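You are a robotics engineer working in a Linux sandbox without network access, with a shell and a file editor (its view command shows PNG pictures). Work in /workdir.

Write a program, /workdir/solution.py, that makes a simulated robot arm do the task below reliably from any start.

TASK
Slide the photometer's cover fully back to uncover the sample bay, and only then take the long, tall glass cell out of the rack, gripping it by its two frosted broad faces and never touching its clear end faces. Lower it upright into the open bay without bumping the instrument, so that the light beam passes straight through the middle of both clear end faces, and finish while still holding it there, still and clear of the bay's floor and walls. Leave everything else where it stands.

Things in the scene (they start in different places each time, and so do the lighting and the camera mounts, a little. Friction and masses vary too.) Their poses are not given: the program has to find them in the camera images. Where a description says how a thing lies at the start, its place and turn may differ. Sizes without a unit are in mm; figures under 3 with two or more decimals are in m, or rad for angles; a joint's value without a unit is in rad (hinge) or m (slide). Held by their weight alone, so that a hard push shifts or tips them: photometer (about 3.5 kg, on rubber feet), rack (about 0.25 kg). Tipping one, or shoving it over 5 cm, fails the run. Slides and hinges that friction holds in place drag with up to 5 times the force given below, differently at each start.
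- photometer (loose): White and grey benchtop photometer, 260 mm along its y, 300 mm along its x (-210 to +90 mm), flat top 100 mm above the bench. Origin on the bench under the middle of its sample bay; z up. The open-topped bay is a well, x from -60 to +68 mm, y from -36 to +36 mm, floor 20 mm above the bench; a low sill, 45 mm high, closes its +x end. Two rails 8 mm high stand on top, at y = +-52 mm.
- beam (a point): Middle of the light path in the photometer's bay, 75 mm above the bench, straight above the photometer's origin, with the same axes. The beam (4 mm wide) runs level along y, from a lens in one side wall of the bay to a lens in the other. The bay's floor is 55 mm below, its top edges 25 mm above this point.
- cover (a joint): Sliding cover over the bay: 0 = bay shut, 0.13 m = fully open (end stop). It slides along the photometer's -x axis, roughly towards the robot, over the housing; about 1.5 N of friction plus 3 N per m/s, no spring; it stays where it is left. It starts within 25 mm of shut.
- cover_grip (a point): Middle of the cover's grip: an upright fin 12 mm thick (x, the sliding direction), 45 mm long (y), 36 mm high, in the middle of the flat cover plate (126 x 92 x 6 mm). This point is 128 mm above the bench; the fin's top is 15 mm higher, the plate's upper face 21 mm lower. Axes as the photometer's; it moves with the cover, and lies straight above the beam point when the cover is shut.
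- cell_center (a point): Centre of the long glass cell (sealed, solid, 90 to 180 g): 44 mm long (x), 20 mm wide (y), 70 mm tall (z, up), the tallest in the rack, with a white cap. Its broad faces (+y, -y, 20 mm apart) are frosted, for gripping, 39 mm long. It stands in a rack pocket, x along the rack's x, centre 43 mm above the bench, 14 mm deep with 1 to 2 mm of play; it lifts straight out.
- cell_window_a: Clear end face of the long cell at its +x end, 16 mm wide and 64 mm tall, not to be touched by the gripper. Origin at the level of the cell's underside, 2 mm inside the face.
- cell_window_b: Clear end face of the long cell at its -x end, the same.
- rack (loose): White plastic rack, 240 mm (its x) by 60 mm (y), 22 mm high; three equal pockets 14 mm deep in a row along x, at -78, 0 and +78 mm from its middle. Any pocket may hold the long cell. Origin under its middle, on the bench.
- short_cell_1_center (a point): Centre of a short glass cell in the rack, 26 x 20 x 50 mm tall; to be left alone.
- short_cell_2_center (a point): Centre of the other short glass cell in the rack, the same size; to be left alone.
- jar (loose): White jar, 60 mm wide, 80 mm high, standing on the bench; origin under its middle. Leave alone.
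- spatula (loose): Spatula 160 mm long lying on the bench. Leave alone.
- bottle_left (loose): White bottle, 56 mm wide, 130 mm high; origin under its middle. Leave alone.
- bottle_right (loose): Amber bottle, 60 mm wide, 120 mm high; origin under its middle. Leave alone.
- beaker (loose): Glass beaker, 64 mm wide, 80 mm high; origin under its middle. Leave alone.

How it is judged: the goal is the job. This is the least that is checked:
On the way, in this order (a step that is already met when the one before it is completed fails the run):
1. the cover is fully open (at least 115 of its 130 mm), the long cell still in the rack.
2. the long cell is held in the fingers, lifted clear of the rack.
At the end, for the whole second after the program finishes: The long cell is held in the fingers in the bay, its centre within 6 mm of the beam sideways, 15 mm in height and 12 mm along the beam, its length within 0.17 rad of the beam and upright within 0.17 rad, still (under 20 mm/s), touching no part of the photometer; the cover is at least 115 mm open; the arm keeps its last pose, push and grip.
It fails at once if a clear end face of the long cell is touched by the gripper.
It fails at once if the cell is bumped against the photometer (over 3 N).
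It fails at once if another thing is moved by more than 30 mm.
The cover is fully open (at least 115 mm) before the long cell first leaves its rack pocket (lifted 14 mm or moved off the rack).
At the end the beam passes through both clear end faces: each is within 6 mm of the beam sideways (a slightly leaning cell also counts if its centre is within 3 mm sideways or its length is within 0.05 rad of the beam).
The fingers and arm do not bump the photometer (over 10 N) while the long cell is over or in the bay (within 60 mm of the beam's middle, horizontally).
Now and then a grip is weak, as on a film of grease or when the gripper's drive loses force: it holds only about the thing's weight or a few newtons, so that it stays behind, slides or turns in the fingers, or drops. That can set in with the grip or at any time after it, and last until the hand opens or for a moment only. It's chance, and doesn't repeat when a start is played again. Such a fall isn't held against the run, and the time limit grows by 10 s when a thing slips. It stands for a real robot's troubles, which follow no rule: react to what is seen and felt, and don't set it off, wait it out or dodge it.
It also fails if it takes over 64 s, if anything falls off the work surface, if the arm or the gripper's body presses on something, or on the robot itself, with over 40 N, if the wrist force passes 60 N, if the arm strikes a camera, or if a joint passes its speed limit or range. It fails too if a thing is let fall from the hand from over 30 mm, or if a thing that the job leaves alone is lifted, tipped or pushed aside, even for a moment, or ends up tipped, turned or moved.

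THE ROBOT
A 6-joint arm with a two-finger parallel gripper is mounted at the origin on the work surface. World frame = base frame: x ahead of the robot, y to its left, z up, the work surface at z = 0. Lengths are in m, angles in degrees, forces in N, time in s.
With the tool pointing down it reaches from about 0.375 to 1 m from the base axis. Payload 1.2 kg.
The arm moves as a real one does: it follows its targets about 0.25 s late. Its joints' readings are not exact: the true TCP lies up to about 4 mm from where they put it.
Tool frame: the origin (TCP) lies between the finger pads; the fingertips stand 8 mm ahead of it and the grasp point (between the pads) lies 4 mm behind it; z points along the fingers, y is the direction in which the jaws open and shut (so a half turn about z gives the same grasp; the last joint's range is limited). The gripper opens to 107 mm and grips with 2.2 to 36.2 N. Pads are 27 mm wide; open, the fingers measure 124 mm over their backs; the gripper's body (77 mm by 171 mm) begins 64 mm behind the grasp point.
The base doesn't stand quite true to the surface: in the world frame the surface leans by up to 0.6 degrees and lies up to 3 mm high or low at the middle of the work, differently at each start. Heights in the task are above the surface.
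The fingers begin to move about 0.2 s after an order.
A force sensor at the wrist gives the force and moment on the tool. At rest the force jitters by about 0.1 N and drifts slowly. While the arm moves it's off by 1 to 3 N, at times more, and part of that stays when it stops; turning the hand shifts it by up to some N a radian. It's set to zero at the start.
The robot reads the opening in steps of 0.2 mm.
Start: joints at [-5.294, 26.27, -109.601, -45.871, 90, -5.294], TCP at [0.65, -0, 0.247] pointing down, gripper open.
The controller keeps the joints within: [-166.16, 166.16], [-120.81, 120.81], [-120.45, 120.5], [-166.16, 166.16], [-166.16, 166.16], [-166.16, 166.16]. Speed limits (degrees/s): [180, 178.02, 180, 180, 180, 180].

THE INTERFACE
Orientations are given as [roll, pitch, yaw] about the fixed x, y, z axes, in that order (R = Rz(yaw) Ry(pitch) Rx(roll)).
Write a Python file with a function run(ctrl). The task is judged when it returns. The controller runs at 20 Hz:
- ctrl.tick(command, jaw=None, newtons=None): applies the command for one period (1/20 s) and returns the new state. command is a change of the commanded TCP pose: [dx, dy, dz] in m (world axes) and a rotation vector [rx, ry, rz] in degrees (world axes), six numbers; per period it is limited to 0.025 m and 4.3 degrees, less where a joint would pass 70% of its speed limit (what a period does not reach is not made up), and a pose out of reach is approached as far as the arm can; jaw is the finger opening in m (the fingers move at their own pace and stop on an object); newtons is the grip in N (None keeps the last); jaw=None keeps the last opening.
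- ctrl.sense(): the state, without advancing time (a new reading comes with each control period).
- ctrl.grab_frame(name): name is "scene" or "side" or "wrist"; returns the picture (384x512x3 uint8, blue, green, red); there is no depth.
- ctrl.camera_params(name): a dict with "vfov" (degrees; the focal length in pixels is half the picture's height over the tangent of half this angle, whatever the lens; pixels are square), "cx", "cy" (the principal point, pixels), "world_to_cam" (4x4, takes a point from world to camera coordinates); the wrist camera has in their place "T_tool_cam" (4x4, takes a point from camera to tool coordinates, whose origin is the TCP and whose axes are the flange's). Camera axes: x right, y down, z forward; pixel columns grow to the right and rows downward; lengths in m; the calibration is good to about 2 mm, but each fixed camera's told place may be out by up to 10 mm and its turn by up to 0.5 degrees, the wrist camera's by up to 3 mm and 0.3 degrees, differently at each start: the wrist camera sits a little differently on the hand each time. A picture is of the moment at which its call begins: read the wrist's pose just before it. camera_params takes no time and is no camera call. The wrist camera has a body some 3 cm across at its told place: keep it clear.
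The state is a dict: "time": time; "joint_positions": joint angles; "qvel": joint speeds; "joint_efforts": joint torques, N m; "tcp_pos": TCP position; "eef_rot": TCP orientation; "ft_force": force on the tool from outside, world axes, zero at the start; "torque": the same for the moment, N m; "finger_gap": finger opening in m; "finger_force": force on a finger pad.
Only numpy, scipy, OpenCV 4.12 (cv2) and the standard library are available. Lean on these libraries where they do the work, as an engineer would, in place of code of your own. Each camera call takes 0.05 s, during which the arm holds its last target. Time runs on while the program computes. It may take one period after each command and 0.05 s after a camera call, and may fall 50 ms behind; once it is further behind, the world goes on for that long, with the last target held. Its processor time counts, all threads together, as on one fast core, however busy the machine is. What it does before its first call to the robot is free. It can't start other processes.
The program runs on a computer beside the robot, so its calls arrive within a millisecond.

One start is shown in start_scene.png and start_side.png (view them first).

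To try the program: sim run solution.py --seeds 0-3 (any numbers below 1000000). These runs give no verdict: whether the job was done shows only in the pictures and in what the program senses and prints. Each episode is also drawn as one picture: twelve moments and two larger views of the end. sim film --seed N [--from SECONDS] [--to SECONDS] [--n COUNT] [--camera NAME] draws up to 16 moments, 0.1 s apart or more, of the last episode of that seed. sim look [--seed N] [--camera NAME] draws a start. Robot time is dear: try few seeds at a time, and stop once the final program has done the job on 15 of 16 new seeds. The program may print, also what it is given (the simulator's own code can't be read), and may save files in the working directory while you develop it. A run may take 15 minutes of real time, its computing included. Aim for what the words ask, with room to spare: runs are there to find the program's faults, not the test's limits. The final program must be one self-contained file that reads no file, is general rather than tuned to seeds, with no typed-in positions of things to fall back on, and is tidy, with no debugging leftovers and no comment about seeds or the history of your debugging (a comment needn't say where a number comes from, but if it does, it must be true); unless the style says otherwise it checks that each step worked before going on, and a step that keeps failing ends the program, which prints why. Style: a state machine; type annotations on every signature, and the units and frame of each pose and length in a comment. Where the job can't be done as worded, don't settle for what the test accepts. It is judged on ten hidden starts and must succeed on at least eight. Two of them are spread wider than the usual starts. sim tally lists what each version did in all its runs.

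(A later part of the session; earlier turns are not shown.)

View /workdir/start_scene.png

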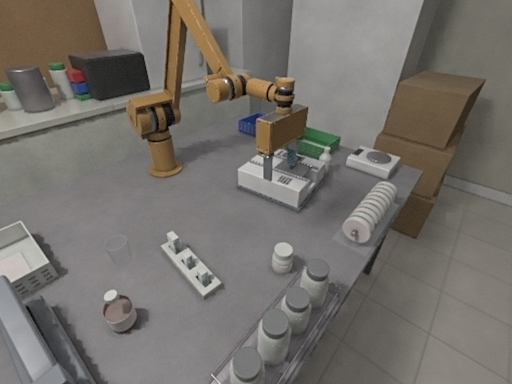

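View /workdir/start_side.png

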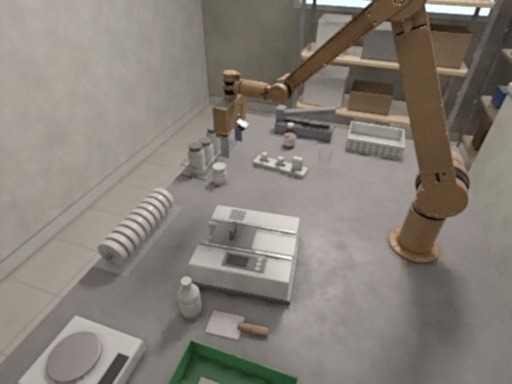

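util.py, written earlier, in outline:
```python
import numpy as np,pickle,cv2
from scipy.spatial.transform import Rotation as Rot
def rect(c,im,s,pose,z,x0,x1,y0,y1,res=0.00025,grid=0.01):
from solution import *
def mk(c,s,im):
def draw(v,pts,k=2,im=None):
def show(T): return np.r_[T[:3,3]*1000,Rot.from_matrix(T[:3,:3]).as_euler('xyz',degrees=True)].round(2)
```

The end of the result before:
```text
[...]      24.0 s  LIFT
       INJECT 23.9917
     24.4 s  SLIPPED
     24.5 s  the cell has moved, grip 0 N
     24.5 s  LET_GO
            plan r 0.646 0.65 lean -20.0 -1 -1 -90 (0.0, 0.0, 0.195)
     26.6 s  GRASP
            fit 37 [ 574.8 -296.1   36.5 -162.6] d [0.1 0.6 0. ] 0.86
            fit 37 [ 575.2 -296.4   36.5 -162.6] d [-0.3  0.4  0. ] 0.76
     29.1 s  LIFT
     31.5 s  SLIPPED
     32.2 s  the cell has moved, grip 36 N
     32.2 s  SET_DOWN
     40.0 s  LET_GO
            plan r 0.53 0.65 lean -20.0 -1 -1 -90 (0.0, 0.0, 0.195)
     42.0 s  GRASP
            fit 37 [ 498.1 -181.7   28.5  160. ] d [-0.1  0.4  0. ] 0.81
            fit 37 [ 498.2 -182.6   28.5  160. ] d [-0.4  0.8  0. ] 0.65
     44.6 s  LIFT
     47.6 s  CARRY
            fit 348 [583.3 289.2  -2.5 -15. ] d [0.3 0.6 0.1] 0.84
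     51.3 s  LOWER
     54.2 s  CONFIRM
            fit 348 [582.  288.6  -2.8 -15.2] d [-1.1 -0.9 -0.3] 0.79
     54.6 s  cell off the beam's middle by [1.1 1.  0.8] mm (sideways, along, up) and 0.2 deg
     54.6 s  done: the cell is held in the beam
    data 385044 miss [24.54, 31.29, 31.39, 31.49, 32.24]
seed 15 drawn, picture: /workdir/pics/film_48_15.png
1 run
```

```bash
cd /workdir; cat > t.py <<'E'
from util import *
c,sh,log,fits=load(385044)
print([(round(s['time'],2),round(s['finger_force'])) for s in log if 29<s['time']<32.3 and s['finger_force']<21])
f=[f for f in fits if len(f[1])==37][3];v=mk(c,*sh[f[0]][1:]);H=np.linalg.inv(v.tool)@f[3]
o=[];o2=[]
for t in (29.05,30,30.8,31.1,31.2,31.3,31.5,32.24):
    i=int(np.argmin([abs(s[1]['time']-t) for s in sh]));v=mk(c,*sh[i][1:]);v.clear[:]=1
    g=lambda im:draw(v,apply(v.tool@H,WINDOW_EDGES[::3,0]),4,im)[560:1300,880:1110]
    o.append(g(sh[i][2]));o2.append(g(cv2.cvtColor(np.clip(v.blue*2+128,0,255).astype('u1'),cv2.COLOR_GRAY2BGR)))
cv2.imwrite('m.png',np.vstack([np.hstack(o),np.hstack(o2)]))
E
python3 t.py
```

View /workdir/m.png

```text
[(31.29, 15)]
```

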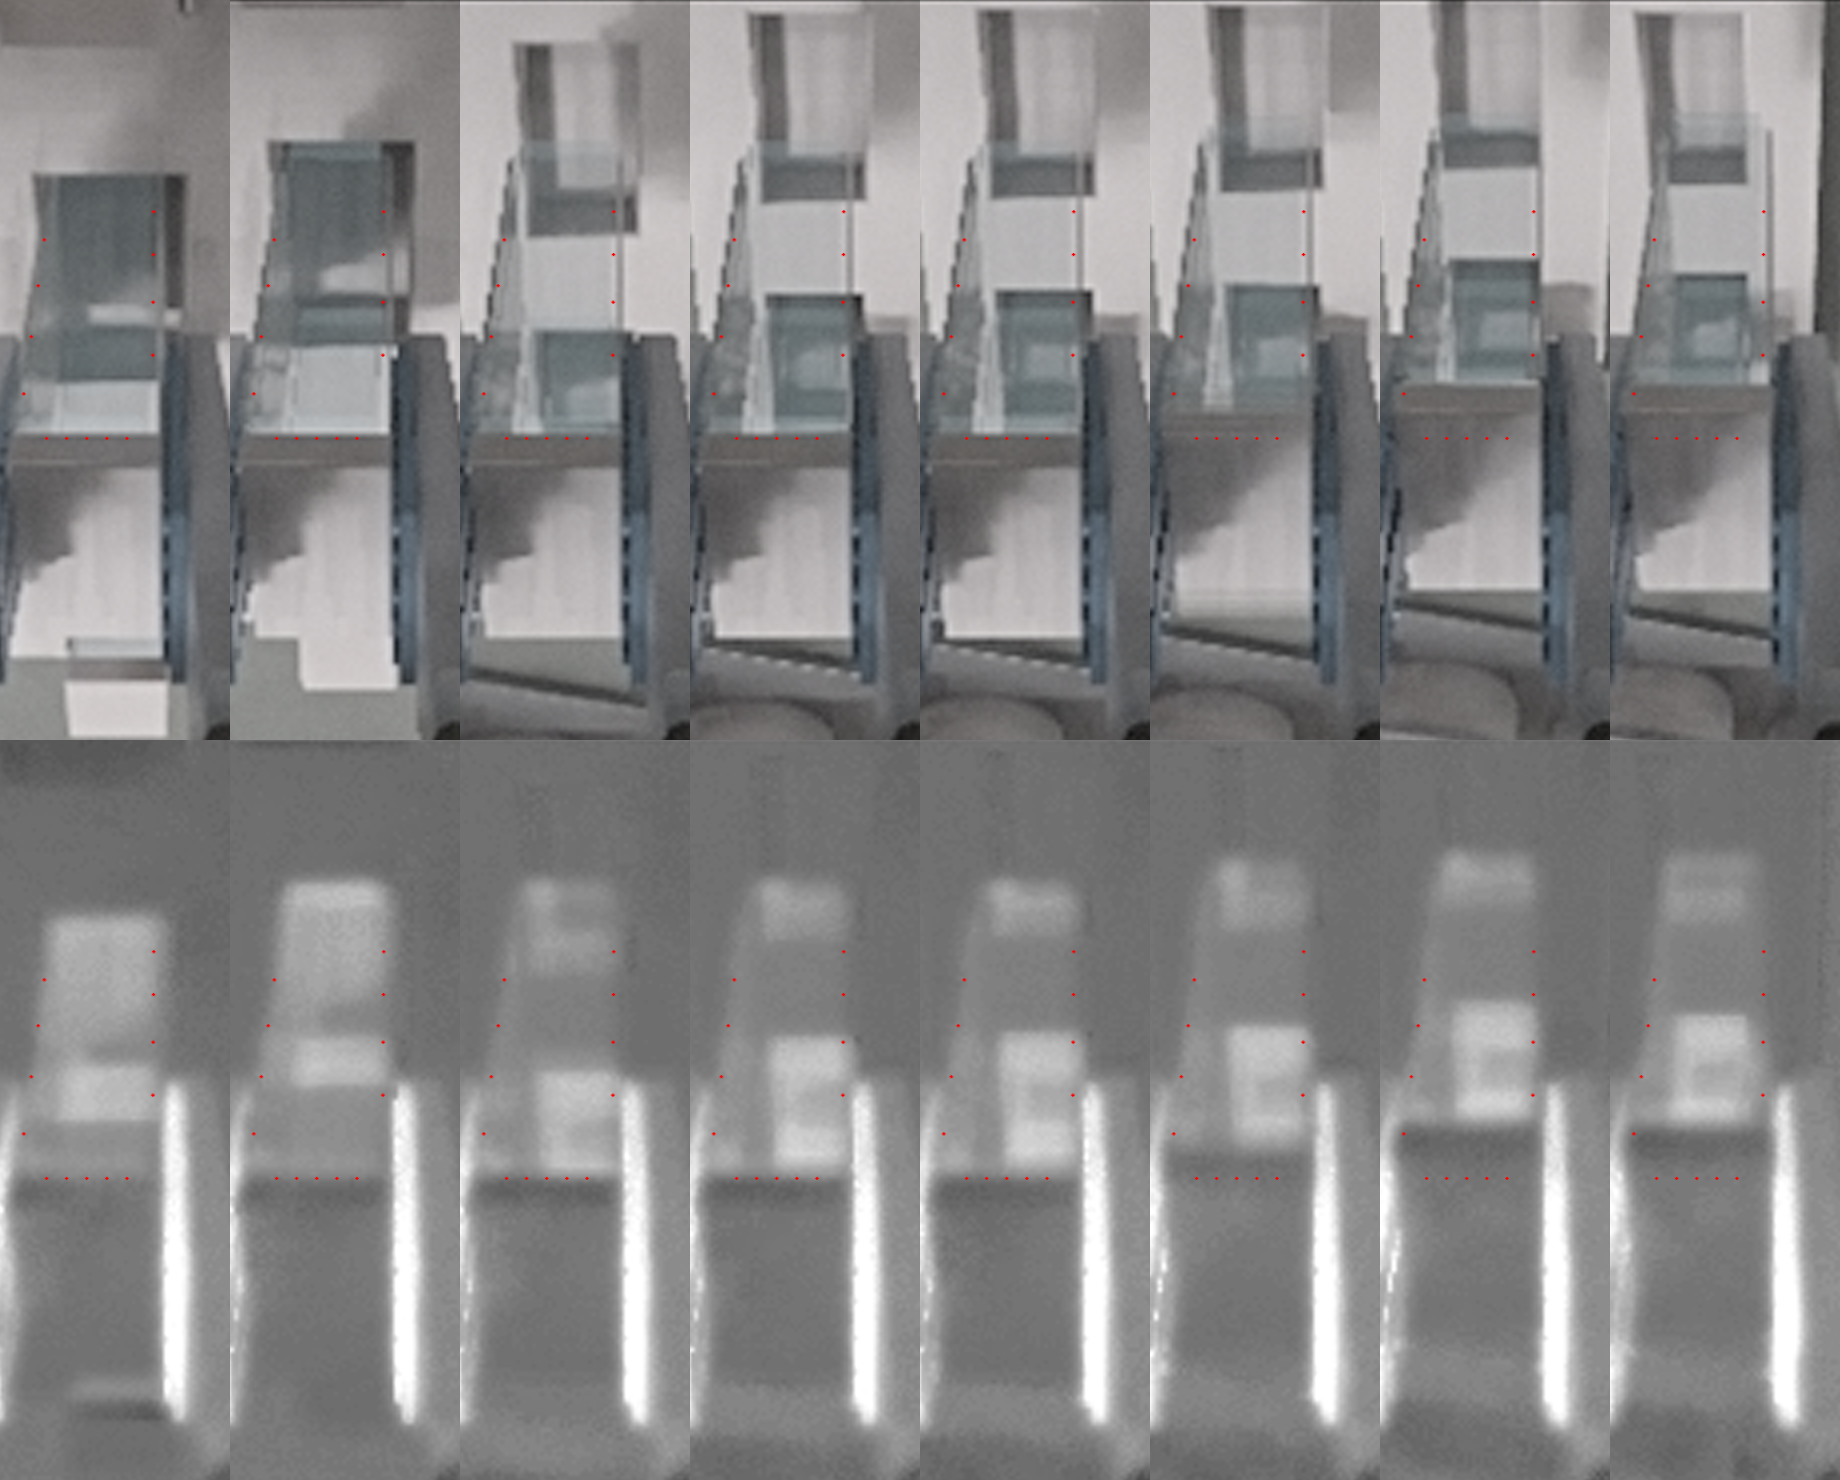

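```bash
cd /workdir; awk 'length>100{print FILENAME": "FNR": "length}' solution.py; sed -n '/^# -* the things/,$p' solution.py | head -420
```

```bash
cd /workdir; sed -n '/^# -* the things/,$p' solution.py | tail -n +421; sed -n 1,45p solution.py
```

```text
solution.py: 434: 103
solution.py: 436: 104
# ---------------------------------------------------------------- the things

# Photometer, in its own frame (m). The markings on its top were measured in wrist pictures.
FLOOR_Z, BEAM_Z, TOP_Z, COVER_Z, COVER_TRAVEL = 0.020, 0.075, 0.100, 0.107, 0.130
BAY = (-0.060, 0.068), (-0.036, 0.036)
TOP = (-0.200, 0.078), (-0.129, 0.129)
PANEL = (-0.130, -0.010), (0.065, 0.115)
DISPLAY = (-0.080, -0.020), (0.072, 0.108)
VENT_X, VENT_YS = (-0.025, 0.025), -0.076 - 0.008 * np.arange(6)
HOUSING = box_corners((-0.21, -0.13, 0), (0.09, 0.13, TOP_Z))
PHOTOMETER_PATCHES = [((-0.215, 0.093), (-0.145, 0.145), 0.55), (*TOP, 1.0), (*PANEL, 0.55),
                      (*DISPLAY, 0.25), (VENT_X, (-0.118, -0.074), 0.6),
                      ((-0.075, 0.078), (-0.046, 0.046), 0.5)]
PHOTOMETER_OUTLINES = np.concatenate(
    [rectangle(*TOP, TOP_Z, True, 0.008), rectangle(*PANEL, TOP_Z + 0.001, False),
     rectangle(*DISPLAY, TOP_Z + 0.002, False)])
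PHOTOMETER_EDGES = np.concatenate(
    [PHOTOMETER_OUTLINES]
    + [rectangle(VENT_X, (y - 0.0018, y + 0.0018), TOP_Z, False, 0.012) for y in VENT_YS])

# Rack, in its own frame (m).
RACK_Z, CELL_Z = 0.022, 0.043
RACK_TOP = (-0.120, 0.120), (-0.030, 0.030)
POCKET_XS = (-0.078, 0.0, 0.078)
RACK_PATCHES = [((-0.135, 0.135), (-0.042, 0.042), 0.55), (*RACK_TOP, 1.0)] + [
    ((x - 0.023, x + 0.023), (-0.011, 0.011), 0.65) for x in POCKET_XS]
RACK_EDGES = rectangle(*RACK_TOP, RACK_Z, True)

# Long cell, about its centre (m), +x being the end that faces the wrist camera.
CELL_HALF = np.array([0.022, 0.010, 0.035])
CELL = box_corners(-CELL_HALF, CELL_HALF)
GRIP_ABOVE_CENTRE = 0.014  # so that the cell hangs from the pads and the hand stays high
CAP_X, CAP_FOOT_Z = 0.0195, 0.0295
WINDOW_TOP = edge((CAP_X, 0.0065, CAP_FOOT_Z), (CAP_X, -0.0065, CAP_FOOT_Z), 0.001)
WINDOW_EDGES = np.concatenate([WINDOW_TOP,
                               edge((0.022, -0.0085, 0.029), (0.022, -0.0085, -0.02)),
                               edge((0.022, 0.0085, -0.02), (0.022, 0.0085, 0.029))])

WORK_SECTOR = 62  # the rack is sought this far (deg) to either side of straight ahead

# Least share of the visible edges that must agree with a fitted pose.
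CLEAN_FIT = 0.7  # the rack from straight above
GOOD_FIT = 0.55  # the photometer
FAIR_FIT = 0.45  # the glass and the pads, whose edges are less sharp

# Standard errors of a pose along and about its own axes (3 x m, 3 x rad).
ROUGH = (0.02, 0.02, 0.004, 0.007, 0.007, 0.1)
NEAR = (0.005, 0.005, 0.003, 0.005, 0.005, 0.02)
LEVEL_SHIFT = (0.003, 0.003, 1e-4, 1e-5, 1e-5, 1e-5)
LEVEL_MOVE = (0.015, 0.015, 1e-4, 1e-5, 1e-5, 0.1)


def level(pose: Array) -> Array:
    """The pose (world, m) stood upright."""
    return frame(pose[:3, 3], "z", np.degrees(np.arctan2(pose[1, 0], pose[0, 0])))


def distance_to(area: tuple, base: Array, point: Array) -> float:
    """Level distance (m) of a world point from an area: x and y ranges (m) in the frame base."""
    local = apply(np.linalg.inv(base), point)[:2]
    return float(np.linalg.norm(local - np.clip(local, *np.transpose(area))))


def pad_edges(gap: float) -> Array:
    """Edge samples (tool frame, m) where the pads end against the scene, for a jaw gap (m)."""
    edges = []
    for side in (1, -1):
        y = side * (gap / 2 + 0.0008)
        outline = [(0.012, y + side * 0.003, 0.007), (0.012, y, 0.007), (-0.013, y, 0.007),
                   (-0.013, y, -0.038), (-0.013, y + side * 0.003, -0.038)][::side]
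        edges += [edge(a, b, 0.002) for a, b in zip(outline, outline[1:])]
    return np.concatenate(edges)


def fit_photometer(view: View, guess: Array, reach: float) -> tuple[Array, float]:
    """As fit_pose, from a guess (world, m) up to reach pixels out.

    The vents repeat and could match one slot off, so they join only once the outlines fit.
    """
    guess, _ = fit_pose([view], PHOTOMETER_OUTLINES, level(guess), ROUGH, (reach, reach / 2, 2))
    return fit_pose([view], PHOTOMETER_EDGES, level(guess), NEAR, (2, 2))


def rack_candidates(view: View) -> list[Array]:
    """Poses (world, m) of things that look like the rack in a distant view, likeliest first."""
    pockets = np.array(list(product(POCKET_XS, np.linspace(-0.024, 0.024, 17),
                                    np.linspace(-0.01, 0.01, 7))))
    pockets = np.c_[pockets[:, 0] + pockets[:, 1], pockets[:, 2], np.full(len(pockets), RACK_Z)]
    ranked = []
    guesses = search(view, RACK_PATCHES, RACK_Z, 0.005, np.arange(-90, 90, 3), 4)
    for place, guess in enumerate(guesses):
        pose, share = fit_pose([view], RACK_EDGES, guess, ROUGH, (5, 3, 2))
        _, clear = view.sample(view.project(apply(pose, RACK_EDGES[:, 0])))
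        shades, _ = view.sample(view.project(apply(pose, pockets)))
        pocket_contrast = np.ptp(shades.reshape(3, -1), axis=1).min()
        score = share * clear.mean() * min(1.0, pocket_contrast / 40)
        if score > 0.3 and abs(np.degrees(np.arctan2(pose[1, 3], pose[0, 3]))) < WORK_SECTOR:
            ranked.append((0.1 * place - score, level(pose)))
    return [pose for _, pose in sorted(ranked, key=lambda candidate: candidate[0])]


def cover_opening(view: View, photometer: Array) -> float:
    """How far (m) the cover is open, from the dark plate's two ends against the white top."""
    openings = np.arange(0, COVER_TRAVEL + 0.006, 0.0005)
    xs, ys = np.meshgrid(-openings, (-0.043, -0.040, 0.040, 0.043), indexing="ij")

    def brightness(offset: float) -> Array:
        points = np.stack([xs + offset, ys, np.full_like(xs, COVER_Z)], axis=-1)
        values, clear = view.sample(view.project(apply(photometer, points)))
        return np.where(clear, values, np.nan)

    steps = sum(np.nan_to_num(brightness(end * 0.0642) - brightness(end * 0.0618))
                for end in (1, -1))
    return float(openings[steps.mean(axis=1).argmax()])


def cap_contrasts(view: View, rack: Array) -> Array:
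    """For each pocket, how strongly a long cell's white cap stands out against the bench.

    The view must look at the rack (world pose, m) obliquely across its width: a short cell
    then ends well below the line where the long cell's cap does.
    """
    away = -np.sign(apply(np.linalg.inv(rack), view.camera[:3, 3])[1])

    def brightness(x: float, y: float) -> float:
        strip = product(x + np.linspace(-0.017, 0.017, 12), away * (y + np.array([-2e-3, 0, 2e-3])),
                        [CELL_Z + CELL_HALF[2]])
        values, clear = view.sample(view.project(apply(rack, np.array(list(strip)))))
        return float(values[clear].mean()) if clear.mean() > 0.4 else np.nan

    return np.nan_to_num([brightness(x, 0.005) - brightness(x, 0.016) for x in POCKET_XS])


def cap_in_place(view: View, cell: Array) -> bool:
    """Whether the clear face meets the cap within 2 pixels of where the pose (world, m) says."""
    rows = np.arange(-3.5, 3.6, 0.5)
    pixels = view.project(apply(cell, WINDOW_TOP[:, 0])) + np.c_[0 * rows, rows][:, None]
    blueness = view.tinted().sample(pixels)[0].mean(axis=1)
    return len(find_peaks(blueness[:-4] - blueness[4:], height=3.0)[0]) > 0


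def find_standing(view: View, guess: Array) -> Optional[Array]:
    """Pose (world, m) of the long cell standing near the guess, seen from above one end."""
    tries = [(0.0, LEVEL_SHIFT, (5, 3, 2))] + [(x, LEVEL_MOVE, (12, 6, 2)) for x in (0, 0.015, -0.015)]
    for x, spread, reaches in tries:
        cell, share = fit_pose([view.tinted()], WINDOW_EDGES, guess @ frame((x, 0, 0)), spread, reaches)
        if share > FAIR_FIT and cap_in_place(view, cell):
            return cell
    return None


# ------------------------------------------------------------------ planning

GRASP_DEPTH = 0.004  # the grasp point lies this far behind the TCP, m
GRASP_LEANS = (0, 10, 20)  # deg, towards the camera's side of the hand


def hand_at(base: Array, xyz: Sequence[float], turn: float = 0.0, lean: float = 0.0) -> Array:
    """Tool pose (world) pointing down at xyz (m) in the frame base, turned, then leant (deg)."""
    return base @ frame(xyz, "z", turn) @ frame(axes="xy", angles=(180, lean))


def shifted(pose: Array, x: float = 0.0, y: float = 0.0, z: float = 0.0) -> Array:
    """The pose (world) moved along the world's axes (m)."""
    return frame((x, y, z)) @ pose


def reachable(poses: Sequence[Array], posture: int) -> bool:
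    """Whether all the tool poses (world, m) can be had in this wrist posture."""
    return all(inverse(pose, posture) is not None for pose in poses)


def viewpoint(base: Array, xyz: Sequence[float], distance: float) -> Array:
    """Folded-wrist tool pose (world) a distance (m) above xyz (m, in the frame base).

    The camera is on the robot's side; the hand swings in or out as far as reach needs.
    """
    x, y, z = apply(base, xyz)
    pivot = frame((x, y, z), "z", np.degrees(np.arctan2(y, x)))
    turn = 180 if base[:3, 0] @ pivot[:3, 0] > 0 else 0
    above = np.linalg.inv(pivot) @ shifted(hand_at(base, xyz, turn), z=distance)
    for swing in (*range(0, 50, 5), -10, -20, -30):
        pose = pivot @ frame(axes="y", angles=-swing) @ above
        if reachable([pose], FOLDED):
            return pose
    raise Failure("no viewpoint is within reach")


HOVER = 0.052  # rise from the grasp that puts the fingertips above the cell's cap, m
LIFT = 0.060  # rise that puts the cell above its neighbours in the rack, m
EASY_RADIUS = 0.62  # the folded wrist reaches this far from the base at carrying height, m
# Where the cell's centre starts down into the bay (photometer frame, m). The first clears the
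# cover's fin; the others clear only the rails, but the folded wrist reaches them further out.
ENTRIES = ((0.0, 0.0, 0.195), (0.0, 0.0, 0.165), (-0.022, 0.0, 0.165))


@dataclass
class Transfer:
    """How the cell is taken and carried."""

    cell: Array  # the standing cell, world frame, m
    grip: Array  # the tool, in the cell's frame, m
    take_posture: int
    bay_turn: float  # yaw of the cell in the photometer's frame, deg
    bay_posture: int
    entry: tuple[float, float, float]  # one of ENTRIES

    def grasp(self, rise: float = 0.0) -> Array:
        """Tool pose (world) on the standing cell, or straight above it by rise (m)."""
        return shifted(self.cell @ self.grip, z=rise)

    def raised(self, photometer: Array) -> Array:
        """Pose (world, m) of the cell lifted to carrying height."""
        pose = self.cell.copy()
        pose[2, 3] = max(photometer[2, 3] + self.entry[2], pose[2, 3] + LIFT)
        if self.take_posture == FOLDED:
            pose[:2, 3] *= min(1.0, EASY_RADIUS / np.hypot(*pose[:2, 3]))
        return pose

    def in_bay(self, photometer: Array, xyz: Sequence[float]) -> Array:
        """Pose (world) of the cell, turned along the beam, at xyz (photometer frame, m)."""
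        return photometer @ frame(xyz, "z", self.bay_turn)


def wrist_turning(plan: Transfer, photometer: Array) -> float:
    """How far (deg) the plan turns the last joint; infinite if it cannot be carried out."""
    takes = [plan.grasp(-0.005), plan.grasp(LIFT), plan.raised(photometer) @ plan.grip]
    bays = [plan.in_bay(photometer, xyz) @ plan.grip
            for xyz in ((0, 0, BEAM_Z - 0.02), (0, 0, BEAM_Z + 0.01), plan.entry)]
    if not (reachable(takes, plan.take_posture) and reachable(bays, plan.bay_posture)):
        return np.inf
    start, end = inverse(takes[-1], plan.take_posture), inverse(bays[-1], plan.bay_posture)
    if plan.entry != ENTRIES[0] and plan.take_posture == plan.bay_posture:
        fin = apply(photometer, (-COVER_TRAVEL, 0, 0))
        way = np.array([forward(joints)[:2, 3] for joints in np.linspace(start, end, 25)])
        if np.linalg.norm(way - fin[:2], axis=1).min() < 0.07:
            return np.inf
    return float(abs(start[5]) + abs(end[5] - start[5]))


def plan_transfer(cell: Array, photometer: Array, posture: int) -> Transfer:
    """The simplest transfer of the cell into the bay (world poses, m) from the wrist's posture."""
    plans = defaultdict(list)
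    for lean, take, bay, entry in product(GRASP_LEANS, POSTURES, POSTURES, ENTRIES):
        grip = hand_at(np.eye(4), (0, 0, GRIP_ABOVE_CENTRE), 0, lean) @ frame((0, 0, GRASP_DEPTH))
        cost = 10 * (take != bay) + 5 * (take != posture) + lean / 10 + ENTRIES.index(entry)
        plans[cost] += [Transfer(cell @ frame(angles=turn), grip, take, bay_turn, bay, entry)
                        for turn, bay_turn in product((0, 180), (90, -90))]
    for cost in sorted(plans):
        turnings = [wrist_turning(plan, photometer) for plan in plans[cost]]
        if min(turnings) < np.inf:
            return plans[cost][int(np.argmin(turnings))]
    raise Failure("the arm cannot reach both the cell and the bay")


def free_spots(view: View, photometer: Array, rack: Array) -> list[Array]:
    """Poses (world, m) on the bench, x towards the robot, with nothing seen around them."""
    smooth = cv2.GaussianBlur(view.grey, (0, 0), 0.8)
    edges = replace(view, grey=cv2.morphologyEx(smooth, cv2.MORPH_GRADIENT, np.ones((3, 3))))
    around = np.array([(x, y, 0) for x, y in product(np.arange(-0.075, 0.076, 0.003), repeat=2)
                       if np.hypot(x, y) < 0.075])
    spots = []
    for bearing, radius in product(range(-48, 49, 4), np.arange(0.38, 0.73, 0.03)):
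        spot = frame(angles=bearing) @ frame((radius, 0, rack[2, 3]), "z", 180)
        if min(distance_to(TOP, photometer, spot[:3, 3]),
               distance_to(RACK_TOP, rack, spot[:3, 3])) > 0.08:
            contrast, clear = edges.sample(view.project(apply(spot, around)))
            if clear.all():
                spots.append((contrast.max(), spot))
    plainest = min((contrast for contrast, _ in spots), default=0)
    return [spot for contrast, spot in spots if contrast < plainest + 4]


# -------------------------------------------------------------------- motion

PERIOD = 0.05  # s
TURN_SPEED, JOINT_SPEED = 75.0, 100.0  # deg/s
Watch = Optional[Callable[[], bool]]  # called every period of a move; True stops the move


class Arm:
    """Moves the robot and takes wrist pictures. Poses are tool poses in the world frame (m)."""

    def __init__(self, ctrl: Any) -> None:
        self.ctrl = ctrl
        self.state = ctrl.sense()
        self.target = self.pose()
        params = ctrl.camera_params("wrist")
        focal = 192 / np.tan(np.radians(params["vfov"]) / 2)
        self.matrix = np.array([[focal, 0, params["cx"]], [0, focal, params["cy"]], [0, 0, 1]])
        self.mount = np.array(params["T_tool_cam"])  # camera pose in the tool frame, m

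    def pose(self) -> Array:
        """The measured tool pose."""
        return frame(self.state["tcp_pos"], "xyz", self.state["eef_rot"])

    def joints(self) -> Array:
        """The measured joint angles (deg)."""
        return np.array(self.state["joint_positions"])

    def posture(self) -> int:
        """The wrist's present posture."""
        return OUTWARD if self.joints()[4] > 0 else FOLDED

    def force(self) -> Array:
        """Force on the tool (N, world axes)."""
        return np.array(self.state["ft_force"])

    def guard(self, newtons: float) -> Callable[[], bool]:
        """A watch that fires when the force on the tool has changed by so much from now."""
        start = self.force()
        return lambda: bool(np.linalg.norm(self.force() - start) > newtons)

    def command(self, pose: Array, jaw: Optional[float] = None,
                newtons: Optional[float] = None) -> None:
        """Make the pose the target for one period; jaw is an opening (m)."""
        shift, turn = difference(self.target, pose)
        self.state = self.ctrl.tick([*shift, *turn], jaw=jaw, newtons=newtons)
        self.target = pose

    def wait(self, seconds: float) -> None:
        """Hold the target."""
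        for _ in range(round(seconds / PERIOD)):
            self.command(self.target)

    def settle(self) -> None:
        """Hold the target until the joints have come to rest."""
        for _ in range(30):
            self.command(self.target)
            if np.abs(self.state["qvel"]).max() < 0.35:
                return

    def halt_vertically(self) -> None:
        """Take back the height by which the target leads the arm, so that it stops short."""
        lead = self.target[2, 3] - self.pose()[2, 3]
        steps = int(abs(lead) / 0.02) + 1
        for _ in range(steps):
            self.command(shifted(self.target, z=-lead / steps))

    def follow(self, path: Callable[[float], Array], speed: float, ramp: float,
               watch: Watch = None, least: float = 0.0) -> bool:
        """Run along path(0..1) at up to speed (m/s); False if the watch stopped the move.

        ramp is the time (s) to get up to speed, least the shortest time (s) at that speed.
        """
        poses = [path(share) for share in np.linspace(0, 1, 13)]
        steps = [difference(a, b) for a, b in zip(poses, poses[1:])]
        seconds = 12 * max(max(np.linalg.norm(shift) / speed, np.linalg.norm(turn) / TURN_SPEED)
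                           for shift, turn in steps)
        cruise = np.ones(int(max(seconds, least) / PERIOD) + 1)
        rates = np.convolve(cruise, np.hanning(round(ramp / PERIOD) + 2)[1:-1])
        for share in np.cumsum(rates) / rates.sum():
            self.command(path(share))
            if watch is not None and watch():
                return False
        return True

    def glide(self, goal: Array, speed: float, ramp: float = 0.4, watch: Watch = None) -> bool:
        """Move in a straight line; False if the watch stopped the move."""
        start = self.target
        return self.follow(lambda share: blend(start, goal, share), speed, ramp, watch)

    def travel(self, goal: Array, posture: int, speed: float = 0.35, ramp: float = 0.5,
               watch: Watch = None) -> bool:
        """Move through free space in joint space, changing the wrist's posture if need be."""
        end = inverse(goal, posture, 1.0)
        if end is None:
            raise Failure("a planned pose is out of the arm's reach")
        for _ in range(3):
            start = inverse(self.target, self.posture(), np.inf)
            # The hand swings out sideways as the wrist changes posture, so the shoulder lifts it.
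            lift = np.array([0, -12.0 * (posture != self.posture()), 0, 0, 0, 0])

            def path(share: float) -> Array:
                return forward(start + share * (end - start) + np.sin(np.pi * share) * lift)

            if not self.follow(path, speed, ramp, watch, np.abs(end - start).max() / JOINT_SPEED):
                return False
            self.settle()
            if np.abs(self.joints() - end).max() < 0.3:
                return True
            self.wait(0.3)
            self.target = self.pose()
        raise Failure("the arm does not arrive where it is sent")

    def set_jaws(self, opening: float, newtons: Optional[float] = None) -> None:
        """Order an opening (m) and wait until the fingers have stopped."""
        self.command(self.target, opening, newtons)
        self.wait(0.3)
        gaps = []
        while len(gaps) < 4 or (np.ptp(gaps[-4:]) > 0.0003 and len(gaps) < 50):
            self.command(self.target)
            gaps.append(self.state["finger_gap"])

    def look(self) -> View:
        """Take a wrist picture."""
        self.state = self.ctrl.sense()
        picture = self.ctrl.grab_frame("wrist")
        return make_view(picture, self.matrix, self.pose(), self.mount, self.state["finger_gap"])


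# ------------------------------------------------------------------- the job

SURVEY_SPOTS = ((0.53, -0.02, 0.55), (0.46, -0.08, 0.58), (0.60, 0.06, 0.55))  # TCP, world, m
PUSH_Z, CLEAR_Z = 0.128, 0.168  # TCP heights over the bench: on the fin, and above it, m
PUSH_START = 0.032  # TCP x in the photometer's frame, ahead of the shut cover's fin, m
PUSH_END = -COVER_TRAVEL + 0.006 + 0.0125  # the same, with the fin at its end stop, m
ABOVE_RAILS = 0.158  # height of the cell's centre over the bench just before it enters the bay, m
PUSH_LEANS = (0, 10, 20, 30, -10, -20)  # deg, tried in this order
JAW_PUSH, JAW_OPEN, JAW_WIDE = 0.012, 0.044, 0.075  # m
GRIP_FORCE, TIGHT_FORCE = 22.0, 36.0  # N
HOLDING_GAP = 0.016  # with less between the pads (m) the cell is gone
POCKET_DEPTH = 0.014  # m
MAX_SLIDE = 0.036  # a cell that has slid further (m) is no longer between the pads
TRIES = 5  # times a state may be entered


class State(Enum):
    SURVEY = auto()
    INSPECT = auto()
```

```text
    OPEN_COVER = auto()
    FIND_CELL = auto()
    GRASP = auto()
    LIFT = auto()
    CARRY = auto()
    LOWER = auto()
    CONFIRM = auto()
    SLIPPED = auto()
    PUT_BACK = auto()
    SET_DOWN = auto()
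    LET_GO = auto()
    DONE = auto()


class Job:
    """The state machine: each state's method does one step, checks it and names the next."""

    def __init__(self, arm: Arm) -> None:
        self.arm = arm
        self.visits: Counter[State] = Counter()
        self.photometer = np.eye(4)  # world frame, m
        self.rack = np.eye(4)  # world frame, m
        self.candidates: list[Array] = []  # for the rack, world frame, m
        self.overview: View
        self.plan: Transfer
        self.held = np.eye(4)  # the cell when the jaws closed on it, tool frame, m
        self.squeeze = 0.0  # finger force when the grip was last judged, N
        self.misses = 0  # pictures in a row that did not show the held cell in its place
        self.interrupted = State.LIFT  # the step during which the cell slipped

    def run(self) -> None:
        """Step through the states until the job is done."""
        state = State.SURVEY
        while state is not State.DONE:
            self.visits[state] += 1
            if self.visits[state] > TRIES:
                raise Failure(f"step {state.name} keeps failing")
            self.report(state.name)
            following = getattr(self, state.name.lower())()
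            if following is State.SLIPPED:
                self.interrupted = state
            state = following

    def report(self, text: str) -> None:
        """Print a line of the log."""
        print(f"{self.arm.state['time']:5.1f} s  {text}")

    def survey(self) -> State:
        """From high up, calibrate the camera on the pads and find the photometer and the rack."""
        arm = self.arm
        spot = SURVEY_SPOTS[(self.visits[State.SURVEY] - 1) % len(SURVEY_SPOTS)]
        arm.travel(hand_at(np.eye(4), spot), OUTWARD)
        view = arm.look()
        pads, share = fit_pose([view.tinted()], pad_edges(arm.state["finger_gap"]), view.tool,
                               LEVEL_SHIFT, (7, 3, 2))
        if share > FAIR_FIT:
            arm.mount = np.linalg.inv(pads) @ view.camera
            view = replace(view, camera=view.tool @ arm.mount)
        self.overview = view

        guess = search(view, PHOTOMETER_PATCHES, TOP_Z, 0.005, np.arange(-84, 85, 3))[0]
        self.photometer, share = fit_photometer(view, guess, 5)
        self.candidates = rack_candidates(view.without([apply(self.photometer, HOUSING)]))
        return State.INSPECT if share > GOOD_FIT and self.candidates else State.SURVEY

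    def refit_photometer(self, view: View) -> bool:
        """Improve the photometer's pose from a close view; False if the model does not fit."""
        pose, share = fit_pose([view], PHOTOMETER_EDGES, level(self.photometer), NEAR, (5, 3, 2))
        if share > GOOD_FIT:
            self.photometer = level(pose)
        return share > GOOD_FIT

    def inspect(self) -> State:
        """Look at the photometer from straight above."""
        self.arm.travel(viewpoint(level(self.photometer), (-0.02, 0, TOP_Z), 0.15), FOLDED)
        pose, share = fit_photometer(self.arm.look(), self.photometer, 12)
        self.photometer = level(pose)
        return State.OPEN_COVER if share > GOOD_FIT else State.SURVEY

    def open_cover(self) -> State:
        """Push the fin back with the fingers' edges until the end stop is felt."""
        arm = self.arm
        stops = ((PUSH_START, CLEAR_Z), (PUSH_START, PUSH_Z), (PUSH_END - 0.015, PUSH_Z),
                 (PUSH_END + 0.02, CLEAR_Z + 0.02))
        for (posture, turn), lean in product(((FOLDED, 180), (OUTWARD, 0)), PUSH_LEANS):
            if reachable([hand_at(self.photometer, (x + 0.003, 0, z + 0.003), turn, lean)
                        for x, z in stops], posture):
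                break
        else:
            raise Failure("the cover is out of reach")

        def at(x: float, z: float) -> Array:
            # A leaning finger meets the fin sooner than an upright one.
            return hand_at(self.photometer, (x + 0.0003 * abs(lean), 0, z), turn, lean)

        arm.command(arm.target, JAW_PUSH)
        arm.travel(at(*stops[0]), posture)
        self.refit_photometer(arm.look())
        if not arm.glide(at(*stops[1]), 0.08, watch=arm.guard(10.0)):
            arm.glide(at(*stops[0]), 0.1)
            return State.INSPECT
        felt = False
        if arm.glide(at(PUSH_END + 0.008, PUSH_Z), 0.07, watch=arm.guard(18.0)):
            arm.wait(0.1)
            felt = not arm.glide(at(*stops[2]), 0.009, 0.05, self.end_stop_watch())
        arm.command(shifted(arm.pose(), *(0.006 * self.photometer[:3, 0])))
        arm.glide(at(*stops[3]), 0.15)
        arm.settle()
        view = arm.look()
        self.refit_photometer(view)
        opening = cover_opening(view, self.photometer)
        self.report(f"cover seen {1000 * opening:.0f} mm open, end stop felt: {felt}")
        # Glare can hide the plate's ends, so feeling the stop on a repeated push also counts.
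        if opening > COVER_TRAVEL - 0.003 or (felt and self.visits[State.OPEN_COVER] > 1):
            return State.FIND_CELL
        return State.OPEN_COVER

    def end_stop_watch(self) -> Watch:
        """A watch that fires when the push rises above the cover's steady drag."""
        pushes: list[float] = []

        def watch() -> bool:
            pushes.append(self.arm.force() @ self.photometer[:3, 0])
            return pushes[-1] > np.median(pushes) + 2.0

        return watch

    def find_cell(self) -> State:
        """Look at the rack from one side and from above, and pick the tall cell's pocket."""
        arm = self.arm
        arm.command(arm.target, JAW_OPEN)
        rack = self.candidates[0]
        side = 1 if self.visits[State.FIND_CELL] % 2 else -1
        outward = np.sign(rack[:2, 0] @ rack[:2, 3])
        views = []
        for x, y, distance in ((0.06, side * 0.17, 0.21), (0.03, 0.0, 0.18)):
            arm.travel(viewpoint(rack, (outward * x, outward * y, RACK_Z), distance), FOLDED)
            views.append(arm.look().without([apply(self.photometer, HOUSING)]))
        oblique, above = views
        yaws = np.degrees(np.arctan2(rack[1, 0], rack[0, 0])) + np.arange(-9, 10, 3)
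        guess = search(above, RACK_PATCHES, RACK_Z, 0.004, yaws)[0]
        rack, share = fit_pose([above], RACK_EDGES, guess, ROUGH, (8, 4, 2))
        if share < CLEAN_FIT:
            self.candidates = self.candidates[1:] + [level(rack)]
            return State.FIND_CELL
        self.candidates[0] = level(rack)
        contrasts = cap_contrasts(oblique, rack)
        second, best = np.argsort(contrasts)[-2:]
        self.report(f"cap contrast in each pocket: {contrasts.round()}")
        if contrasts[best] < max(contrasts[second], 0) + 15:
            return State.FIND_CELL

        pocket = frame((POCKET_XS[best], 0, CELL_Z))
        views = [view.without([apply(rack @ pocket, CELL)]) for view in views]
        self.rack = level(fit_pose(views, RACK_EDGES, level(rack), NEAR, (4, 2))[0])
        self.plan = plan_transfer(self.rack @ pocket, self.photometer, arm.posture())
        return State.GRASP

    def grasp(self) -> State:
        """Centre the hand over the standing cell, go down and close on the frosted faces."""
        arm, plan = self.arm, self.plan
        if plan.take_posture != arm.posture():
            arm.travel(plan.raised(self.photometer) @ plan.grip, plan.take_posture)
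        if not arm.travel(plan.grasp(HOVER), plan.take_posture, watch=arm.guard(15.0)):
            raise Failure("something is in the way above the cell")
        cell = find_standing(arm.look(), plan.cell)
        if cell is not None:
            plan.cell = cell
        elif self.visits[State.LET_GO] and distance_to(RACK_TOP, self.rack, plan.cell[:3, 3]) == 0:
            self.report("the cell may lean in its pocket: closing on it from wider apart")
            arm.set_jaws(JAW_WIDE)
        else:
            self.report("the long cell is not seen standing under the hand")
            return State.GRASP
        if arm.glide(plan.grasp(), 0.08, watch=arm.guard(8.0)):
            arm.settle()
            arm.set_jaws(0.0, GRIP_FORCE)
            view = arm.look()
            cell = find_standing(view, plan.cell)
            self.squeeze = arm.state["finger_force"]
            if (cell is not None and self.squeeze > GRIP_FORCE / 2
                    and abs(arm.state["finger_gap"] - 2 * CELL_HALF[1]) < 0.002):
                self.held = np.linalg.inv(view.tool) @ cell
                self.misses = 0
                plan.cell = arm.target @ self.held
                return State.CONFIRM if self.over_bay(plan.cell) else State.LIFT
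            self.report("the grip is not sound")
            arm.set_jaws(JAW_OPEN)
        arm.glide(plan.grasp(HOVER), 0.1)
        return State.GRASP

    def over_bay(self, cell: Array) -> bool:
        """Whether the cell (world pose, m) is in or above the bay."""
        return distance_to(BAY, self.photometer, cell[:3, 3]) == 0

    def dropped(self) -> bool:
        """Whether the cell has left the fingers."""
        return self.arm.state["finger_gap"] < HOLDING_GAP

    def slipping(self) -> bool:
        """Whether the grip has weakened, or the cell has moved in the fingers or left them.

        As a watch it takes a picture after every period, which halves the speed of the move.
        """
        if self.dropped() or self.arm.state["finger_force"] < self.squeeze / 2:
            return True
        view = self.arm.look()
        # An edge passing behind the glass can spoil a picture or two.
        self.misses = 0 if cap_in_place(view, view.tool @ self.held) else self.misses + 1
        return self.misses > 2

    def tool_for(self, cell: Array) -> Array:
        """Tool pose (world, m) that gives the held cell this pose (world, m)."""
        return cell @ np.linalg.inv(self.held)

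    def tool_in_bay(self, xyz: Sequence[float]) -> Array:
        """Tool pose (world) that holds the cell along the beam at xyz (photometer frame, m)."""
        return self.tool_for(self.plan.in_bay(self.photometer, xyz))

    def lift(self) -> State:
        """Draw the cell straight up until it is free, then raise it to carrying height."""
        arm, plan = self.arm, self.plan
        # Slowly at first, so that a cell that stays behind is still well between the pads.
        for rise, speed in ((0.012, 0.05), (LIFT, 0.14)):
            goal = self.tool_for(shifted(plan.cell, z=rise))
            if arm.target[2, 3] < goal[2, 3] and not arm.glide(goal, speed, 0.2, self.slipping):
                return State.SLIPPED
        raised = arm.glide(self.tool_for(plan.raised(self.photometer)), 0.3, 0.3, self.slipping)
        return State.CARRY if raised else State.SLIPPED

    def carry(self) -> State:
        """Bring the cell over the bay and check the photometer's pose from there."""
        arm, plan = self.arm, self.plan
        # A change of posture swings the room behind the glass, so only touch can be trusted.
        watch = self.slipping if plan.bay_posture == arm.posture() else self.dropped
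        if not arm.travel(self.tool_in_bay(plan.entry), plan.bay_posture, 0.45, 0.35, watch):
            return State.SLIPPED
        return State.LOWER if self.sight_bay() else State.CARRY

    def sight_bay(self) -> bool:
        """Refit the photometer past the held cell; False if the model does not fit."""
        view = self.arm.look()
        return self.refit_photometer(view.without([apply(view.tool @ self.held, 1.15 * CELL)]))

    def lower(self) -> State:
        """Line the cell up above the rails, then lower it upright into the beam."""
        arm = self.arm
        guard = arm.guard(6.0)
        for xyz in ((self.plan.entry[0], 0, ABOVE_RAILS), (0, 0, BEAM_Z)):
            goal = self.tool_in_bay(xyz)
            if goal[2, 3] < arm.target[2, 3] and not arm.glide(
                    goal, 0.12, 0.25, lambda: guard() or self.slipping()):
                if not guard():
                    return State.SLIPPED
                self.report("an unexpected force is felt")
                arm.glide(self.tool_in_bay(self.plan.entry), 0.1)
                return State.CARRY
        return State.CONFIRM

    def confirm(self) -> State:
        """Check by sight that the cell rests in the beam, and trim its place until it does."""
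        arm = self.arm
        arm.settle()
        fits = self.sight_bay()
        if self.slipping() or self.misses:
            return State.SLIPPED
        cell = np.linalg.inv(self.photometer) @ arm.pose() @ self.held
        error = cell[:3, 3] - (0, 0, BEAM_Z)
        skew = np.linalg.norm(difference(cell, frame(angles=self.plan.bay_turn))[1])
        self.report(f"cell off the beam's middle by {(1000 * error).round(1)} mm "
                    f"(sideways, along, up) and {skew:.1f} deg")
        if fits and skew < 1.0 and np.all(np.abs(error) < (0.0015, 0.002, 0.003)):
            return State.DONE
        goal = self.tool_in_bay((0, 0, BEAM_Z)) @ np.linalg.inv(arm.pose()) @ arm.target
        guard = arm.guard(6.0)
        trimmed = arm.glide(goal, 0.06, 0.2, lambda: guard() or self.slipping())
        return State.CONFIRM if trimmed else State.SLIPPED

    def standing_below(self, cell: Array) -> Array:
        """Pose (world, m) of the cell if it stood on whatever is below its pose (world, m)."""
        centre, standing = cell[:3, 3], level(cell)
        if distance_to(RACK_TOP, self.rack, centre) == 0:
            standing[2, 3] = self.rack[2, 3] + CELL_Z
        elif distance_to(TOP, self.photometer, centre) == 0:
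            base = FLOOR_Z if self.over_bay(cell) else TOP_Z
            standing[2, 3] = self.photometer[2, 3] + base + CELL_HALF[2]
        else:
            standing[2, 3] = self.rack[2, 3] + CELL_HALF[2]
        return standing

    def slipped(self) -> State:
        """Stop, grip harder and look: a cell that has moved in the fingers is taken afresh."""
        arm, plan = self.arm, self.plan
        arm.halt_vertically()
        arm.command(arm.target, newtons=TIGHT_FORCE)
        arm.settle()
        view = arm.look()
        if self.dropped():
            self.report("the cell has left the fingers")
            return State.LET_GO
        self.squeeze, self.misses = arm.state["finger_force"], 0
        moved = not cap_in_place(view, view.tool @ self.held)
        weak = self.squeeze < GRIP_FORCE / 2
        self.report(f"the cell has {'moved' if moved else 'not moved'}, grip {self.squeeze:.0f} N")
        cell = arm.target @ self.held
        if moved and weak and (cell - self.standing_below(cell))[2, 3] < MAX_SLIDE:
            return State.LET_GO  # it has slid down until it stands, still between the pads
        lifted = (cell - plan.cell)[:3, 3]
        if (moved or weak) and np.hypot(*lifted[:2]) < 0.0005 and not self.over_bay(plan.cell):
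            if moved and cap_in_place(view, plan.cell):
                return State.LET_GO
            if not moved or lifted[2] < POCKET_DEPTH:
                return State.PUT_BACK
        return State.SET_DOWN if moved else self.interrupted

    def touch_down(self, standing: Array, slide: float) -> None:
        """Lower the cell by feel onto its standing pose (world, m); it may have slid so far (m)."""
        arm = self.arm

        def above(rise: float) -> Array:
            return shifted(arm.target, z=rise + (standing - arm.target @ self.held)[2, 3])

        if above(slide + 0.008)[2, 3] < arm.target[2, 3]:
            arm.glide(above(slide + 0.008), 0.12)
            arm.settle()
        arm.glide(above(-0.008), 0.015, 0.1, arm.guard(2.5))
        arm.halt_vertically()

    def put_back(self) -> State:
        """Return the cell to where it has just been lifted from."""
        self.touch_down(self.plan.cell, 0.008)
        return State.LET_GO

    def set_down(self) -> State:
        """Stand the cell on a free part of the bench, to take it afresh from there."""
        arm = self.arm
        cell, posture = arm.target @ self.held, arm.posture()
        height = self.photometer[2, 3] + self.plan.entry[2] + MAX_SLIDE / 2
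        spots = [shifted(spot, z=CELL_HALF[2]) @ frame(angles=0 if posture == FOLDED else 180)
                 for spot in free_spots(self.overview, self.photometer, self.rack)]
        spots = [spot for spot in spots if reachable(
            [self.tool_for(shifted(spot, z=z)) for z in (-0.01, height - spot[2, 3])], posture)]
        if not spots:
            raise Failure("there is no free place to set the cell down")
        spot = min(spots, key=lambda pose: np.linalg.norm(pose[:2, 3] - cell[:2, 3]))
        start = self.tool_in_bay(self.plan.entry) if self.over_bay(cell) else arm.target
        start = shifted(start, z=height - (start @ self.held)[2, 3])
        end = self.tool_for(shifted(spot, z=height - spot[2, 3]))
        if (arm.glide(start, 0.1, watch=self.dropped)
                and arm.travel(end, posture, 0.25, watch=self.dropped)):
            self.touch_down(spot, MAX_SLIDE)
        return State.LET_GO

    def let_go(self) -> State:
        """Open the hand and prepare to take the cell from where it stands below."""
        arm = self.arm
        cell = self.standing_below(arm.pose() @ self.held)
        if not self.dropped():  # shut fingers may rest on the cap, and would drag it as they open
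            arm.set_jaws(JAW_OPEN)
        rise = (cell @ self.plan.grip)[2, 3] + HOVER - arm.target[2, 3]
        arm.glide(shifted(arm.target, z=max(rise, 0.0)), 0.12)
        arm.set_jaws(JAW_OPEN)
        if self.over_bay(cell):
            self.plan = replace(self.plan, cell=cell, take_posture=self.plan.bay_posture)
        else:
            self.plan = plan_transfer(cell, self.photometer, arm.posture())
        return State.GRASP


def run(ctrl: Any) -> None:
    """Do the job, and print how it ended."""
    job = Job(Arm(ctrl))
    try:
        job.run()
        job.report("done: the cell is held in the beam")
    except Failure as failure:
        job.report(f"stopped: {failure}")
"""Open the photometer's cover, then hold the long glass cell in its beam.

All things are found in wrist-camera pictures: a template search gives a rough pose, and an
edge model is then aligned with closer views. The job itself is the state machine in Job.

Conventions: a pose is a 4x4 matrix that takes points from a thing's own frame into the frame
named beside it. Lengths are in m, angles in degrees and forces in N unless marked otherwise.

Reach: in its start posture the arm cannot point the tool down at bench height nearer than
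about 0.62 m from its base. With the wrist folded back under the forearm it covers the nearer
part of the bench, so every step is planned for whichever of the two postures reaches.
"""
from __future__ import annotations

from dataclasses import dataclass, replace
from enum import Enum, auto
from itertools import product
from typing import Any, Callable, Optional, Sequence

import cv2
import numpy as np
from scipy.ndimage import gaussian_filter1d, map_coordinates
from scipy.optimize import least_squares
from scipy.signal import find_peaks
from scipy.spatial.transform import Rotation

Array = np.ndarray


class Failure(Exception):
    """The job cannot go on."""


# ------------------------------------------------------------------ geometry


def frame(xyz: Sequence[float] = (0, 0, 0), axes: str = "z", angles: Any = 0.0) -> Array:
    """Pose at xyz (m) turned by angles (deg) about the given fixed axes."""
    pose = np.eye(4)
    pose[:3, :3] = Rotation.from_euler(axes, angles, degrees=True).as_matrix()
    pose[:3, 3] = xyz
    return pose
```

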